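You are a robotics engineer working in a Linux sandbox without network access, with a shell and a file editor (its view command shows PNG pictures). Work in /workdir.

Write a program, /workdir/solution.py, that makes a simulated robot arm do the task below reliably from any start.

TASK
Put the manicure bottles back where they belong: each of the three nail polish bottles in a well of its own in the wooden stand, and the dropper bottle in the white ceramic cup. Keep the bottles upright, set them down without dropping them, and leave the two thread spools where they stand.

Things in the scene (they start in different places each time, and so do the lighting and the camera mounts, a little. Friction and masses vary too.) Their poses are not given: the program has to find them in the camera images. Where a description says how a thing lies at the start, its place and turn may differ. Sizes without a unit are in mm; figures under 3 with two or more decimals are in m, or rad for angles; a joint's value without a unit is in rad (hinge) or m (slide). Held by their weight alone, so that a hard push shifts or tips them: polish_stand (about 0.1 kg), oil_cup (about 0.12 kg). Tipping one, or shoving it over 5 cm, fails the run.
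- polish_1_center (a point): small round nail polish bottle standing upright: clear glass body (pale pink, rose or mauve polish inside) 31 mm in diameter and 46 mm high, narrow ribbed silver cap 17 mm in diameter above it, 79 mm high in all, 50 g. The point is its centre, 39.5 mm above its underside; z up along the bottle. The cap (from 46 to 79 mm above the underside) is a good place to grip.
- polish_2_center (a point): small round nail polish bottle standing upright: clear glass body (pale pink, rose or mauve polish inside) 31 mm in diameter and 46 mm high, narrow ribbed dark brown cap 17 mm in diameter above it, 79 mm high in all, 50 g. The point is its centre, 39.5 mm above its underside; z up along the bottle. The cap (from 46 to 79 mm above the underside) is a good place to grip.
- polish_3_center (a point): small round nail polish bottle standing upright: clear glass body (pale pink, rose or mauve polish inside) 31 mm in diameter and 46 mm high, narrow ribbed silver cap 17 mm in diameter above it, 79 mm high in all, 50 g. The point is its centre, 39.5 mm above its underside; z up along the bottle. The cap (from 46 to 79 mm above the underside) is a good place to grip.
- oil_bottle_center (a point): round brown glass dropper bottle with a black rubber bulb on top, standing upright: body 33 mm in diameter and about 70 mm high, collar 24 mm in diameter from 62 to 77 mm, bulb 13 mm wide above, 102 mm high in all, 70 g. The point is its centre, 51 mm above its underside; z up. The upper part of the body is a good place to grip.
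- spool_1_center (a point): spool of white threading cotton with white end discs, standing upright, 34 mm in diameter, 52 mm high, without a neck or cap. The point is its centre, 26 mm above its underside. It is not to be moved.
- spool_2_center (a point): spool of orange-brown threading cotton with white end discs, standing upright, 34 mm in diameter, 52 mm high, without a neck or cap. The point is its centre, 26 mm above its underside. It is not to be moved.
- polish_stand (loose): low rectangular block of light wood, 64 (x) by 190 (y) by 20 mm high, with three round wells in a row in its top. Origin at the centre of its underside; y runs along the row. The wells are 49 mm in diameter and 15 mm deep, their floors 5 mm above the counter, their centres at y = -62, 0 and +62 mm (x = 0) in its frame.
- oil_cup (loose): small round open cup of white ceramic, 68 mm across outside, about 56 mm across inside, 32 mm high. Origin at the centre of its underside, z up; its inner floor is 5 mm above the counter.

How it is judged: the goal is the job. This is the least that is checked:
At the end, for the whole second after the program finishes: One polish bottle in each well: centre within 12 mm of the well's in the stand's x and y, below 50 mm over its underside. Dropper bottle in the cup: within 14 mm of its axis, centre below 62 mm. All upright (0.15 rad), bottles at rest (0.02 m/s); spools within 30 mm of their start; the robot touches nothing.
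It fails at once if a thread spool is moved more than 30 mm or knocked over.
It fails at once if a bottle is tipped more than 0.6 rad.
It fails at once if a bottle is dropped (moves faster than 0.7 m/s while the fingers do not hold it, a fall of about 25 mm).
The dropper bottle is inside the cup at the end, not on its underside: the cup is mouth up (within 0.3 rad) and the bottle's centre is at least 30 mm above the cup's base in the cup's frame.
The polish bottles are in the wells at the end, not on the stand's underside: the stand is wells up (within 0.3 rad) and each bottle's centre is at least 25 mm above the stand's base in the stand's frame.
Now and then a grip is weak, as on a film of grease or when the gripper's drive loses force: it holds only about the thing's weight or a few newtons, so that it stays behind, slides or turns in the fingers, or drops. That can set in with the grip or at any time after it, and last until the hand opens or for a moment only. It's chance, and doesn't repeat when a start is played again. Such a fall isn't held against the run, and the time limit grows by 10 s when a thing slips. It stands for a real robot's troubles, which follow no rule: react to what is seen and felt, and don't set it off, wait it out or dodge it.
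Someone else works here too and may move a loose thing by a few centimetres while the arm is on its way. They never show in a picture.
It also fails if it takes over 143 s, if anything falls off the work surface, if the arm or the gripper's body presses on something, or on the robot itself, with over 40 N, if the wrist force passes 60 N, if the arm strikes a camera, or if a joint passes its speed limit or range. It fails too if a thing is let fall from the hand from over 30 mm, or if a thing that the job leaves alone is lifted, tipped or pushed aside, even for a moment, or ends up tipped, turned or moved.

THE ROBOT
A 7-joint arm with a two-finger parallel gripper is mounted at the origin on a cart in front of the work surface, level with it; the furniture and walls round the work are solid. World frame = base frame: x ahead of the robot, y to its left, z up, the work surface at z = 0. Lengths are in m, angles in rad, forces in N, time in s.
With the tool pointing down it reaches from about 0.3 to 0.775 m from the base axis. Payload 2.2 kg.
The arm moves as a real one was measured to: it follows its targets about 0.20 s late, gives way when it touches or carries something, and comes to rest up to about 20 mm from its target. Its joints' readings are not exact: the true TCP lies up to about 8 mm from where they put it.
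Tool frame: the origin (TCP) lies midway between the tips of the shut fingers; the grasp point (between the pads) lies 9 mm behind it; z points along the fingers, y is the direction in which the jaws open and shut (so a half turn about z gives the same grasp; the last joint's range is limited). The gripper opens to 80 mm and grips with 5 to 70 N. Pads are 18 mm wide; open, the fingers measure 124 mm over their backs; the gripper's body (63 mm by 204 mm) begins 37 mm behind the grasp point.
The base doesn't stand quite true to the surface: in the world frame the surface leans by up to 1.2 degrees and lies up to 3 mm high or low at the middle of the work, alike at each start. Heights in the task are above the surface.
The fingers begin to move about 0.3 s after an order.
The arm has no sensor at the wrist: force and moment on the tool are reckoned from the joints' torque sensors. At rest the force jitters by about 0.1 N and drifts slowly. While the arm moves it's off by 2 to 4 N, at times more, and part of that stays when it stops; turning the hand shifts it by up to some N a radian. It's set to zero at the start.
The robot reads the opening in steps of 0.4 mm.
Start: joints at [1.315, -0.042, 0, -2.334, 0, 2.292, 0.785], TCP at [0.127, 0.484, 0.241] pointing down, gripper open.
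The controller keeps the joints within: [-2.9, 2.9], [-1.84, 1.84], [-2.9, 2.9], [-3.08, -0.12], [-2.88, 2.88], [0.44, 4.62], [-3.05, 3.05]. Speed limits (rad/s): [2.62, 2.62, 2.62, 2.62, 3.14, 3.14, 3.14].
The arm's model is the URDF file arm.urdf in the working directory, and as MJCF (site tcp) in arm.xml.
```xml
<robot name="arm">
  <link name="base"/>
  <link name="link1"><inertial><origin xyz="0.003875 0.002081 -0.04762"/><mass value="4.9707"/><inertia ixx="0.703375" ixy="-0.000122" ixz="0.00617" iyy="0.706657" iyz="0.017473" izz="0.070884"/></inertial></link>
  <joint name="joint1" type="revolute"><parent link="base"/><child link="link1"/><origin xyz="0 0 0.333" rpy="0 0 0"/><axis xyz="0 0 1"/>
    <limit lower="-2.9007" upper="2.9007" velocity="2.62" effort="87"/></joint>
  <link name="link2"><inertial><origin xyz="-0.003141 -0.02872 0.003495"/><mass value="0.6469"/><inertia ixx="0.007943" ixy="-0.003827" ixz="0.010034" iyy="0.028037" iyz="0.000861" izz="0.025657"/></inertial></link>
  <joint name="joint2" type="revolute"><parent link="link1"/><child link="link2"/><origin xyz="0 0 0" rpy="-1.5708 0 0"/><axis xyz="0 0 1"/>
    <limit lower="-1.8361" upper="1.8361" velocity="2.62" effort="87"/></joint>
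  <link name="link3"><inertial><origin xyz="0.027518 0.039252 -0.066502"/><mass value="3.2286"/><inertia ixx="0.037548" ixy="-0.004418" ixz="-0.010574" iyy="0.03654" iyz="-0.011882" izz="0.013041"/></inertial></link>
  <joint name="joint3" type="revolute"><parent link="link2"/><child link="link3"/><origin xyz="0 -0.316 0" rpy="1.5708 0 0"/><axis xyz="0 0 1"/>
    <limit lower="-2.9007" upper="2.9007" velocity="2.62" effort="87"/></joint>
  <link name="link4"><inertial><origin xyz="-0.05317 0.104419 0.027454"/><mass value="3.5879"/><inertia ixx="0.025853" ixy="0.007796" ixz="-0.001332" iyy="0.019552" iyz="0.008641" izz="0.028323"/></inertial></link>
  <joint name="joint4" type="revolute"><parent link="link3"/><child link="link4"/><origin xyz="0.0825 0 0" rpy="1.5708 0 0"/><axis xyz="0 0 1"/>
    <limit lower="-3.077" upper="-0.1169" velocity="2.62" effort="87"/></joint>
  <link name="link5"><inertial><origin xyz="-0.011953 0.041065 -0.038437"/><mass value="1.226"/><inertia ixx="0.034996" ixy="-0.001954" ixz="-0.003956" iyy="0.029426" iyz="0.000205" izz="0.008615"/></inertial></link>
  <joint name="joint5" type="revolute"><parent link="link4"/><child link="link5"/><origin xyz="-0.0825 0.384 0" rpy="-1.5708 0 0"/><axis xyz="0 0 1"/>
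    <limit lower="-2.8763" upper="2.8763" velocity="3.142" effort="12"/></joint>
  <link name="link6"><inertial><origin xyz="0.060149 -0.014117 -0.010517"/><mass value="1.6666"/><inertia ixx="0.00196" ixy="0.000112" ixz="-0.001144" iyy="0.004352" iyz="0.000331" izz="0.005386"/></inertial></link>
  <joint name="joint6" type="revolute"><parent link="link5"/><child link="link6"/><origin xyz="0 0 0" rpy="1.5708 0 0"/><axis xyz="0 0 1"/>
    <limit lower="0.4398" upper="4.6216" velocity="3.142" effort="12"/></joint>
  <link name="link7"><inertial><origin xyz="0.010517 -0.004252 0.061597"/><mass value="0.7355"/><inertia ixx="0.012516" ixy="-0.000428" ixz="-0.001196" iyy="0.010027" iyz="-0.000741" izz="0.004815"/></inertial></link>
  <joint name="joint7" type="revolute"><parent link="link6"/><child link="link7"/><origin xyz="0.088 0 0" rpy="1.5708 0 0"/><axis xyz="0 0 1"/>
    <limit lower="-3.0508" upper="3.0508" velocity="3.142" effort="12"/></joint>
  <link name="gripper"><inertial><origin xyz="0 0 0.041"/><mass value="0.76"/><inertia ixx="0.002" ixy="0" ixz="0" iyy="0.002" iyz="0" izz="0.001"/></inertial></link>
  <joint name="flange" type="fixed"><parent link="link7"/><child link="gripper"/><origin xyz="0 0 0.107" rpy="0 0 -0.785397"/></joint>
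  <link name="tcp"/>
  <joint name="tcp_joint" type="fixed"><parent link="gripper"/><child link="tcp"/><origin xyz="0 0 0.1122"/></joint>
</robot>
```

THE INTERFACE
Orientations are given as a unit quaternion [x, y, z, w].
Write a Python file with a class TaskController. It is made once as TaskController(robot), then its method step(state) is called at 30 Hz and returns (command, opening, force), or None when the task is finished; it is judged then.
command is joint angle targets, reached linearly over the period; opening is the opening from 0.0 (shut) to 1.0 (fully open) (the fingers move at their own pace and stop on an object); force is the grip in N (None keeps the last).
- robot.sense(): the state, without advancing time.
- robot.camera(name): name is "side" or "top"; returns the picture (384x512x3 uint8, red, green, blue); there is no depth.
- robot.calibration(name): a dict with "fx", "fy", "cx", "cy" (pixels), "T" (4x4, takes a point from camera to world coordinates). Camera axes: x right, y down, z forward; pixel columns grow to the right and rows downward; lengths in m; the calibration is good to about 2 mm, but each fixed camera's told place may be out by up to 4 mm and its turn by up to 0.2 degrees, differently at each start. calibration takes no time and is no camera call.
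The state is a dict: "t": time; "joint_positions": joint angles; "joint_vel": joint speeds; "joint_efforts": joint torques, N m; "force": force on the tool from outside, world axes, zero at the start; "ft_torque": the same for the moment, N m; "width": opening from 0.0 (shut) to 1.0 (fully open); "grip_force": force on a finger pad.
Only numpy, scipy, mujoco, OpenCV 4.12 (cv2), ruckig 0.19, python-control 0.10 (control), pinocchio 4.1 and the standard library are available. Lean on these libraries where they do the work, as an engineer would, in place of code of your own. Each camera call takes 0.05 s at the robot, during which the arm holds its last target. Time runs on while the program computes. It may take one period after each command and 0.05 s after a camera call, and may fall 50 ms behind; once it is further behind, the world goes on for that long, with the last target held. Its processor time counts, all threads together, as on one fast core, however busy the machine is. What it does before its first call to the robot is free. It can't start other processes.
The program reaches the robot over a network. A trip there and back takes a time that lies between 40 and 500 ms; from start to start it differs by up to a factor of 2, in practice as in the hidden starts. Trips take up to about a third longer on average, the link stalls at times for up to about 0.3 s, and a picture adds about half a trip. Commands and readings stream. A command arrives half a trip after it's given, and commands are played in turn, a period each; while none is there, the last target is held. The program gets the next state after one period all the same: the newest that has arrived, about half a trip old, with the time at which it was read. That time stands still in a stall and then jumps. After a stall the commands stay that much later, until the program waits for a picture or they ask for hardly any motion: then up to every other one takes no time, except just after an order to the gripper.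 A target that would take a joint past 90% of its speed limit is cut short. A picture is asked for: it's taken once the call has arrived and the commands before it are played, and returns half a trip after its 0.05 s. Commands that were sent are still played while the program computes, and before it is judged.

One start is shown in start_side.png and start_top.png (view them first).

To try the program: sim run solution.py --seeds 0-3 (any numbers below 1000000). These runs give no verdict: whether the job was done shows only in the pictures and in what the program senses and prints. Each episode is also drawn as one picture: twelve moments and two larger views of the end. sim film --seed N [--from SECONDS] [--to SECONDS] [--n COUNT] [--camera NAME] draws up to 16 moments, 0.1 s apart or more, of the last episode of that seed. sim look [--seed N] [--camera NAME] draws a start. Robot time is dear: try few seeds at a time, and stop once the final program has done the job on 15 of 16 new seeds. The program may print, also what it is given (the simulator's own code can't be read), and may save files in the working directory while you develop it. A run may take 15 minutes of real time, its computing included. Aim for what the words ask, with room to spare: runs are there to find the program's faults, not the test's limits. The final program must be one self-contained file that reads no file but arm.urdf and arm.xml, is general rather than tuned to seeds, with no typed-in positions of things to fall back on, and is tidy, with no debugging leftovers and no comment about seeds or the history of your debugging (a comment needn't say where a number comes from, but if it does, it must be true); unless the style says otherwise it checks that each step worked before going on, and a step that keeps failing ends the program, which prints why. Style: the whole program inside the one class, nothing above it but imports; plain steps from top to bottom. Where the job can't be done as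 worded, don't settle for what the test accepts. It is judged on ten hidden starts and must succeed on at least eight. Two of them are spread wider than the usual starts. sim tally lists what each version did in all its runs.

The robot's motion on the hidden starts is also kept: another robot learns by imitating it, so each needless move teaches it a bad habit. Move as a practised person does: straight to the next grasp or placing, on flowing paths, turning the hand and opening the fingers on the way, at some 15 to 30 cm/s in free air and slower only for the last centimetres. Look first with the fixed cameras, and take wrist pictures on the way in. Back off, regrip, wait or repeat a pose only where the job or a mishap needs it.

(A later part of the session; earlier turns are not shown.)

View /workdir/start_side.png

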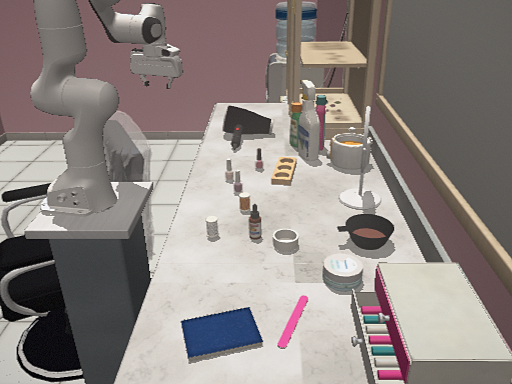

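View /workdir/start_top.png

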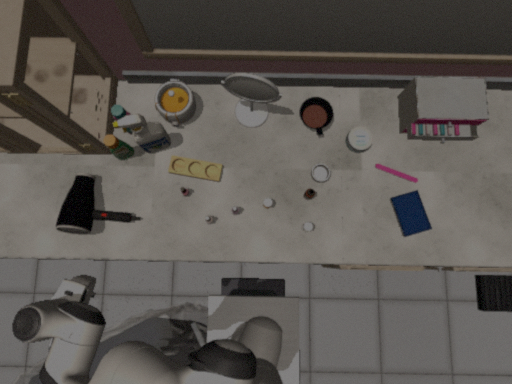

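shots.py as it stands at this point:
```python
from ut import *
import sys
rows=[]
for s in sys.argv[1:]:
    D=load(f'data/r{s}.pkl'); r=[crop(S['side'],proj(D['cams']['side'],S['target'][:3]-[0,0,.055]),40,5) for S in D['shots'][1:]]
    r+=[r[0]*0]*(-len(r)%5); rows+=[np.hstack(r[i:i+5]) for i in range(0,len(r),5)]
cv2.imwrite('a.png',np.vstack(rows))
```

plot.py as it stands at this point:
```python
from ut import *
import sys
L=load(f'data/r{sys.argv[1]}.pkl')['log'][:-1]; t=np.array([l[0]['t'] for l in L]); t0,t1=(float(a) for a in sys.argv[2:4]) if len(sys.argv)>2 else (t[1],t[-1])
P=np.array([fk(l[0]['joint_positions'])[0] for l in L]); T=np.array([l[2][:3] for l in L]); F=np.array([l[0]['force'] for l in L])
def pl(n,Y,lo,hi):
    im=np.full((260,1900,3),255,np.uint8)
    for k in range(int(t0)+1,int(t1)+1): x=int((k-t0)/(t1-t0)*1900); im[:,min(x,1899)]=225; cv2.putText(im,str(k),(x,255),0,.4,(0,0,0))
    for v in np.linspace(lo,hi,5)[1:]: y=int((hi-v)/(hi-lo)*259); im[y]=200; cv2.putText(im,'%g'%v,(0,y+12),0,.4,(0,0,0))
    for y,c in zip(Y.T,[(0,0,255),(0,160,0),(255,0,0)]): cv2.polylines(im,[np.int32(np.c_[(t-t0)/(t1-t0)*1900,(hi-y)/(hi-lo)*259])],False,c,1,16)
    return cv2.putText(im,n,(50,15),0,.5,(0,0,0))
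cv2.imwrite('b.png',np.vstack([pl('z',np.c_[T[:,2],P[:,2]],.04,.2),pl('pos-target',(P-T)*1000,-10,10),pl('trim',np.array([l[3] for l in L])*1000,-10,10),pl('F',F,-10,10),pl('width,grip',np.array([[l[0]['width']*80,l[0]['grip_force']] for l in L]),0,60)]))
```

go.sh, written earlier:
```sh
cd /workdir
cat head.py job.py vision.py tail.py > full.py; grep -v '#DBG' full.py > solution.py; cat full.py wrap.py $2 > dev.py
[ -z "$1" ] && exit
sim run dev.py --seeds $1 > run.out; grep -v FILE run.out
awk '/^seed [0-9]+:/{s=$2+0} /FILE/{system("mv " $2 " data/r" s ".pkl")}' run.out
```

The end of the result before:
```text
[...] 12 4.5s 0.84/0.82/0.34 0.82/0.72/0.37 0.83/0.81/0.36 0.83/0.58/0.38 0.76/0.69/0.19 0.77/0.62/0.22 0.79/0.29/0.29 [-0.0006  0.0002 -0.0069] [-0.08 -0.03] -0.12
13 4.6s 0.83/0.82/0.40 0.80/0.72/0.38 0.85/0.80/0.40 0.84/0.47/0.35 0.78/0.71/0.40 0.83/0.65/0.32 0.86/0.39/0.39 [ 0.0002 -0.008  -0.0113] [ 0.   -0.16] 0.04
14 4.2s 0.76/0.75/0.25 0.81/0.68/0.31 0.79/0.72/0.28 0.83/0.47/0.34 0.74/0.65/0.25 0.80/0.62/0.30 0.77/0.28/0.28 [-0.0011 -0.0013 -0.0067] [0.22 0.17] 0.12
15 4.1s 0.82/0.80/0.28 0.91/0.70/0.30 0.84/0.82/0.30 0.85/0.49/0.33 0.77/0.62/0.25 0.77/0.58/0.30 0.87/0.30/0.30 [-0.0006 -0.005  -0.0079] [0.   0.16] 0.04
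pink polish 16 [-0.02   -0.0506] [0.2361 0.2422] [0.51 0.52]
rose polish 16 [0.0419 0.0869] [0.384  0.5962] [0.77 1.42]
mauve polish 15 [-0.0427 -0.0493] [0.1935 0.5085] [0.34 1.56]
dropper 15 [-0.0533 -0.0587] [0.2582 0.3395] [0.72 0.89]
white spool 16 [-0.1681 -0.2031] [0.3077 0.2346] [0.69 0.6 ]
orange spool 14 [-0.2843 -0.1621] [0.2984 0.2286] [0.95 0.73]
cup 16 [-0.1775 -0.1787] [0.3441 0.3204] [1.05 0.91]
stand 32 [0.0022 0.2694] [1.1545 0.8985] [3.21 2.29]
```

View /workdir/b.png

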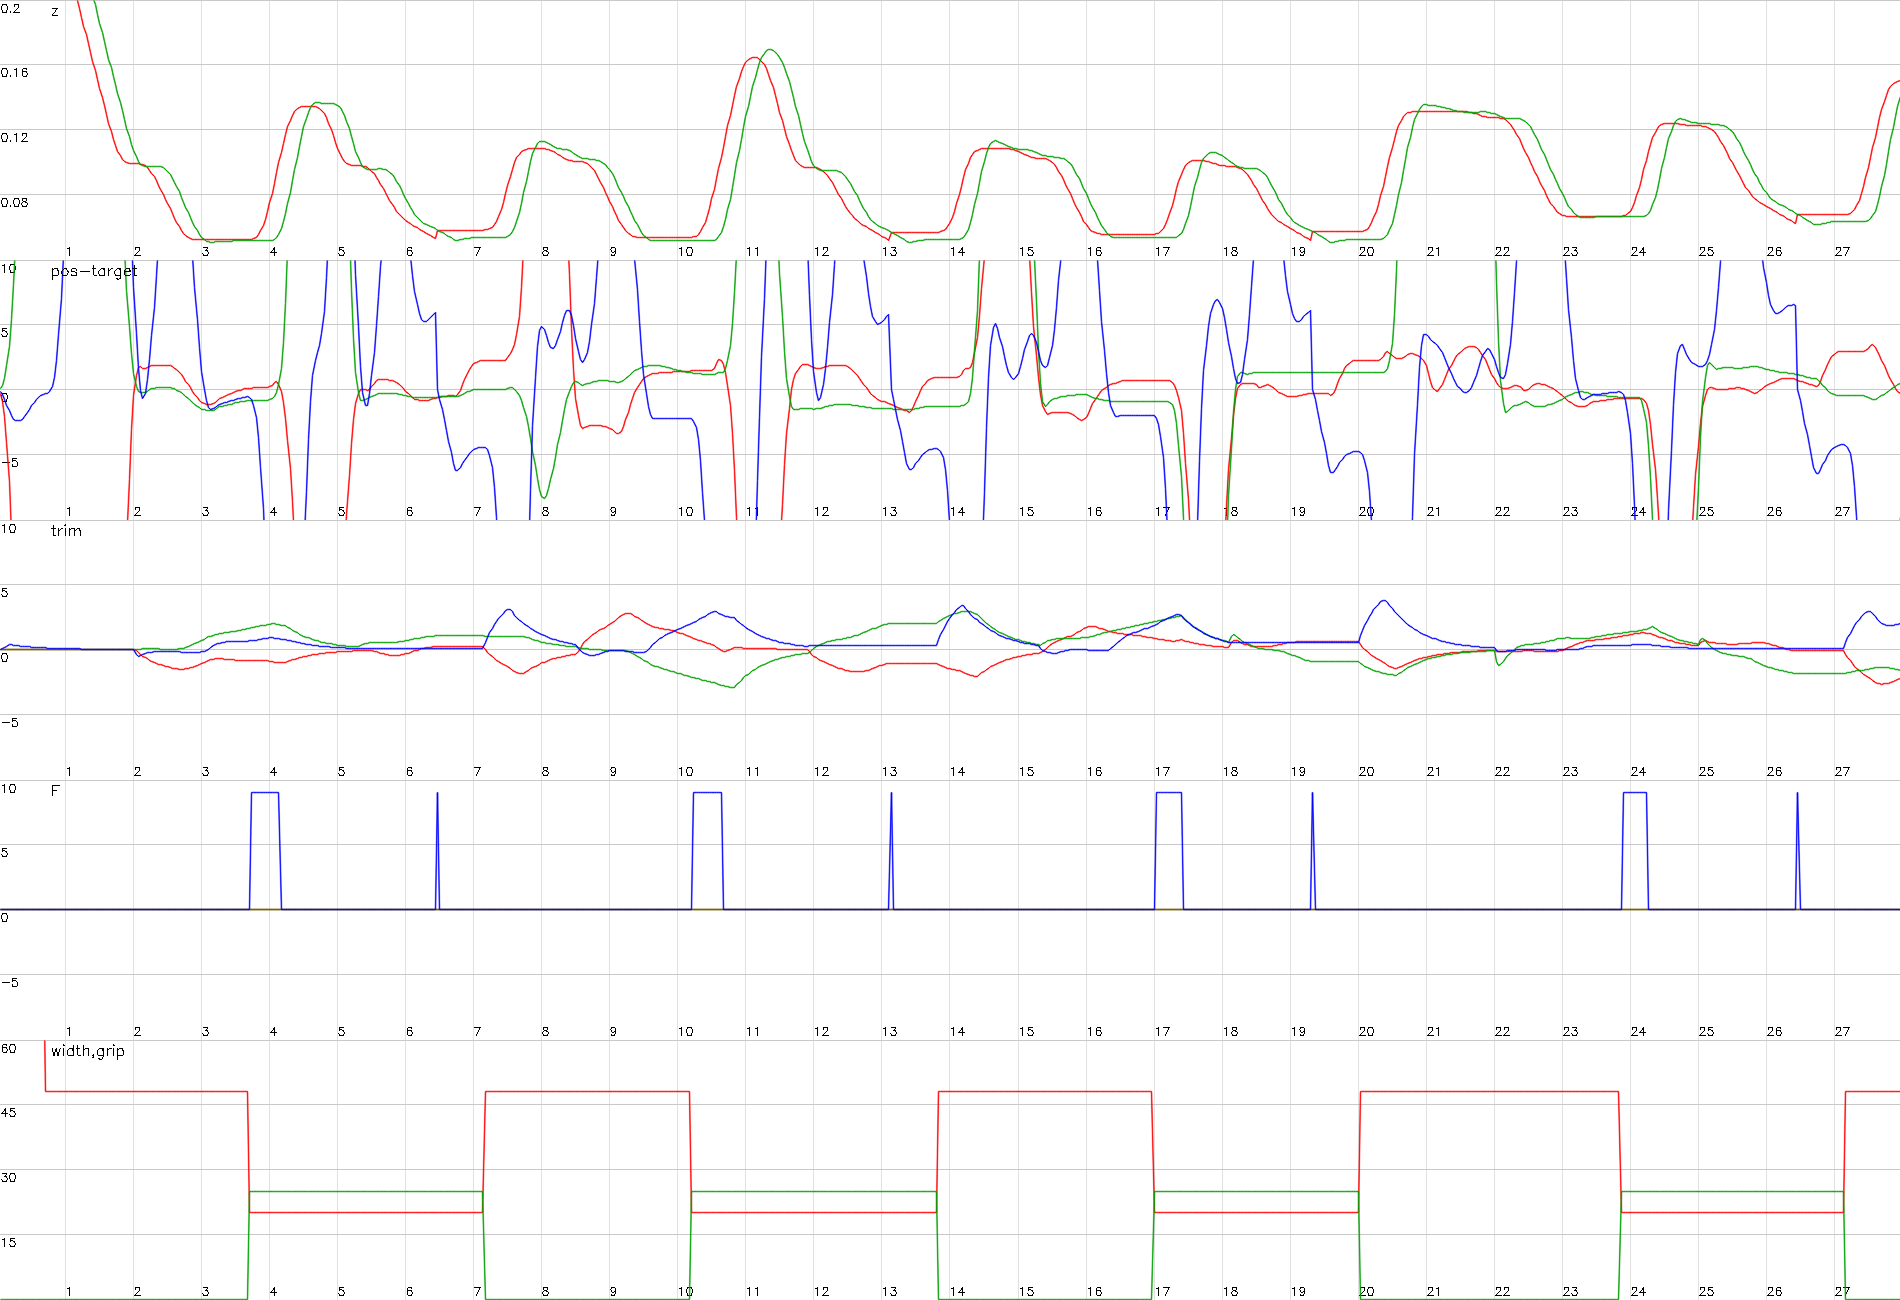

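```bash
cd /workdir; bash go.sh 2-5; python shots.py 3 5; python plot.py 3
```

View /workdir/a.png

View /workdir/b.png

```text
seed 2: ran (60.7 s, 4.62 s of it while the program computed)
  peaks (forces smoothed over 0.04 s; joint_speed as a share of its limit): {'wrist_N': 36.78, 'joint_speed': 0.33}; upsets: ['polish_1 was moved 19 mm at 17.6 s']
  printed:
    mauve polish grip 17.0 19.5 [-0.3  0.5 -0. ] -0.1
    hang -4 0.51
    touch 16.6 [ 0.5 -0.8 -3.5]
     11.9 s: the mauve polish is in the stand
    rose polish grip 16.2 25.0 [ 1.   0.7 -1.2] -0.1
    hang -1 0.64
    touch 16.2 [-0.8 -0.2  0.3]
     20.6 s: the rose polish is in the stand
     22.7 s: the pink polish has moved 22 mm
    pink polish grip 17.0 17.5 [ 0.2  0.2 -0.6] -0.1
    hang -3 0.38
    touch 17.0 [ 0.   1.  -9.9]
     30.5 s: the pink polish is in the stand
    dropper grip 27.4 21.7 [ 0.1  0.1 -0.4] -0.1
    hang -2 0.68
    touch 27.4 [ 1.4  0.3 -0.4]
     39.6 s: the dropper is in the cup
     41.1 s: looking for the pink polish
    pink polish grip 16.6 24.9 [-0.3 -0.4 -0. ] 0.0
    hang -4 0.38
    touch 16.6 [10.  -0.8 72.1]
     52.6 s: the pink polish is not yet down in the stand
    hang -4 0.36
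    touch 16.6 [11.  -0.3 72.2]
     54.7 s: the pink polish is not yet down in the stand
    hang -4 0.36
    touch 16.6 [12.5  0.3 72.2]
     57.0 s: the pink polish is not yet down in the stand
    hang -4 0.36
    touch 16.6 [13.7  0.3 72.2]
     59.2 s: the pink polish is not yet down in the stand
    Stopped: the pink polish does not go down into the stand
seed 3: ran (78.26 s, 8.16 s of it while the program computed)
  peaks (forces smoothed over 0.04 s; joint_speed as a share of its limit): {'wrist_N': 4.65, 'joint_speed': 0.47}
  printed:
    rose polish grip 16.2 24.6 [ 0.1  1.  -0.6] -0.1
    hang 1 0.59
    touch 16.2 [-0.8  0.4 -0.2]
     12.3 s: the rose polish is in the stand
    dropper grip 26.2 21.8 [ 1.7  0.2 -1.2] -0.1
    hang -2 0.72
     18.7 s: looking for the cup
    hang 0 0.55
    hang -1 0.74
     23.6 s: looking for the cup
    hang 0 0.54
    hang -1 0.73
     28.6 s: looking for the cup
    hang 0 0.55
     31.0 s: the dropper is not yet down in the cup
    hang -1 0.73
     33.6 s: looking for the cup
    hang 0 0.56
    hang -2 0.73
     38.8 s: looking for the cup
    hang 0 0.57
    hang -2 0.73
     43.9 s: looking for the cup
    hang 0 0.55
     46.2 s: the dropper is not yet down in the cup
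    hang -2 0.73
     48.8 s: looking for the cup
    hang 0 0.55
    hang -2 0.72
     53.9 s: looking for the cup
    hang 0 0.55
    hang -2 0.73
     58.9 s: looking for the cup
    hang 0 0.56
     61.2 s: the dropper is not yet down in the cup
    hang -2 0.73
     63.8 s: looking for the cup
    hang -1 0.58
    hang -2 0.73
     69.1 s: looking for the cup
    hang 0 0.55
    hang -2 0.73
     74.2 s: looking for the cup
    hang 0 0.56
     76.5 s: the dropper is not yet down in the cup
    Stopped: the dropper does not go down into the cup
seed 4: ran (94.01 s, 8.85 s of it while the program computed)
  peaks (forces smoothed over 0.04 s; joint_speed as a share of its limit): {'wrist_N': 17.85, 'joint_speed': 0.46}
  printed:
    pink polish grip 17.4 23.0 [-2.9  0.5 -1. ] -0.1
    hang -4 0.47
    touch 17.4 [-0.5 -0.8  0.7]
     13.3 s: the pink polish is in the stand
    mauve polish grip 17.0 20.5 [ 1.4  0.6 -0.7] -0.1
    hang -1 0.49
    touch 16.6 [0.4 0.4 1. ]
     21.3 s: the mauve polish is in the stand
    dropper grip 26.6 21.6 [ 1.3  0.1 -0.9] -0.1
    hang -1 0.71
     28.1 s: looking for the cup
    hang -3 0.57
    hang -1 0.69
     33.6 s: looking for the cup
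    hang -3 0.58
    hang -1 0.69
     39.5 s: looking for the cup
    hang -3 0.57
     42.2 s: the dropper is not yet down in the cup
    hang -1 0.7
     45.0 s: looking for the cup
    hang -3 0.57
    hang -1 0.69
     50.8 s: looking for the cup
    hang -3 0.58
    hang -1 0.7
     56.2 s: looking for the cup
    hang -3 0.57
     58.9 s: the dropper is not yet down in the cup
    hang -1 0.69
     61.8 s: looking for the cup
    hang -2 0.58
    hang -1 0.69
     67.2 s: looking for the cup
    hang -2 0.57
    hang -1 0.69
     72.9 s: looking for the cup
    hang -2 0.59
     75.8 s: the dropper is not yet down in the cup
    hang -1 0.69
     78.6 s: looking for the cup
    hang -2 0.57
    hang -1 0.69
     84.0 s: looking for the cup
    hang -2 0.57
    hang -1 0.69
     89.6 s: looking for the cup
    hang -2 0.58
     92.2 s: the dropper is not yet down in the cup
    Stopped: the dropper does not go down into the cup
seed 5: ran (21.32 s, 3.84 s of it while the program computed)
  peaks (forces smoothed over 0.04 s; joint_speed as a share of its limit): {'wrist_N': 7.23, 'joint_speed': 0.41}
  printed:
    mauve polish grip 16.6 25.0 [0.4 0.8 0. ] -0.1
    hang -4 0.3
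    touch 16.6 [ 0.7 -0.1 10.6]
     14.4 s: the mauve polish is not yet down in the stand
    hang -4 0.31
    touch 16.6 [-1.  -0.8 10.8]
     16.3 s: the mauve polish is not yet down in the stand
    hang -4 0.31
    touch 16.6 [ 0.1  0.4 10.7]
     18.1 s: the mauve polish is not yet down in the stand
    hang -4 0.28
    touch 16.6 [-0.1  0.2 10.6]
     19.9 s: the mauve polish is not yet down in the stand
    Stopped: the mauve polish does not go down into the stand
seed 2 drawn, picture: /workdir/pics/film_27_2.png
seed 3 drawn, picture: /workdir/pics/film_27_3.png
seed 4 drawn, picture: /workdir/pics/film_27_4.png
seed 5 drawn, picture: /workdir/pics/film_27_5.png
4 run
```

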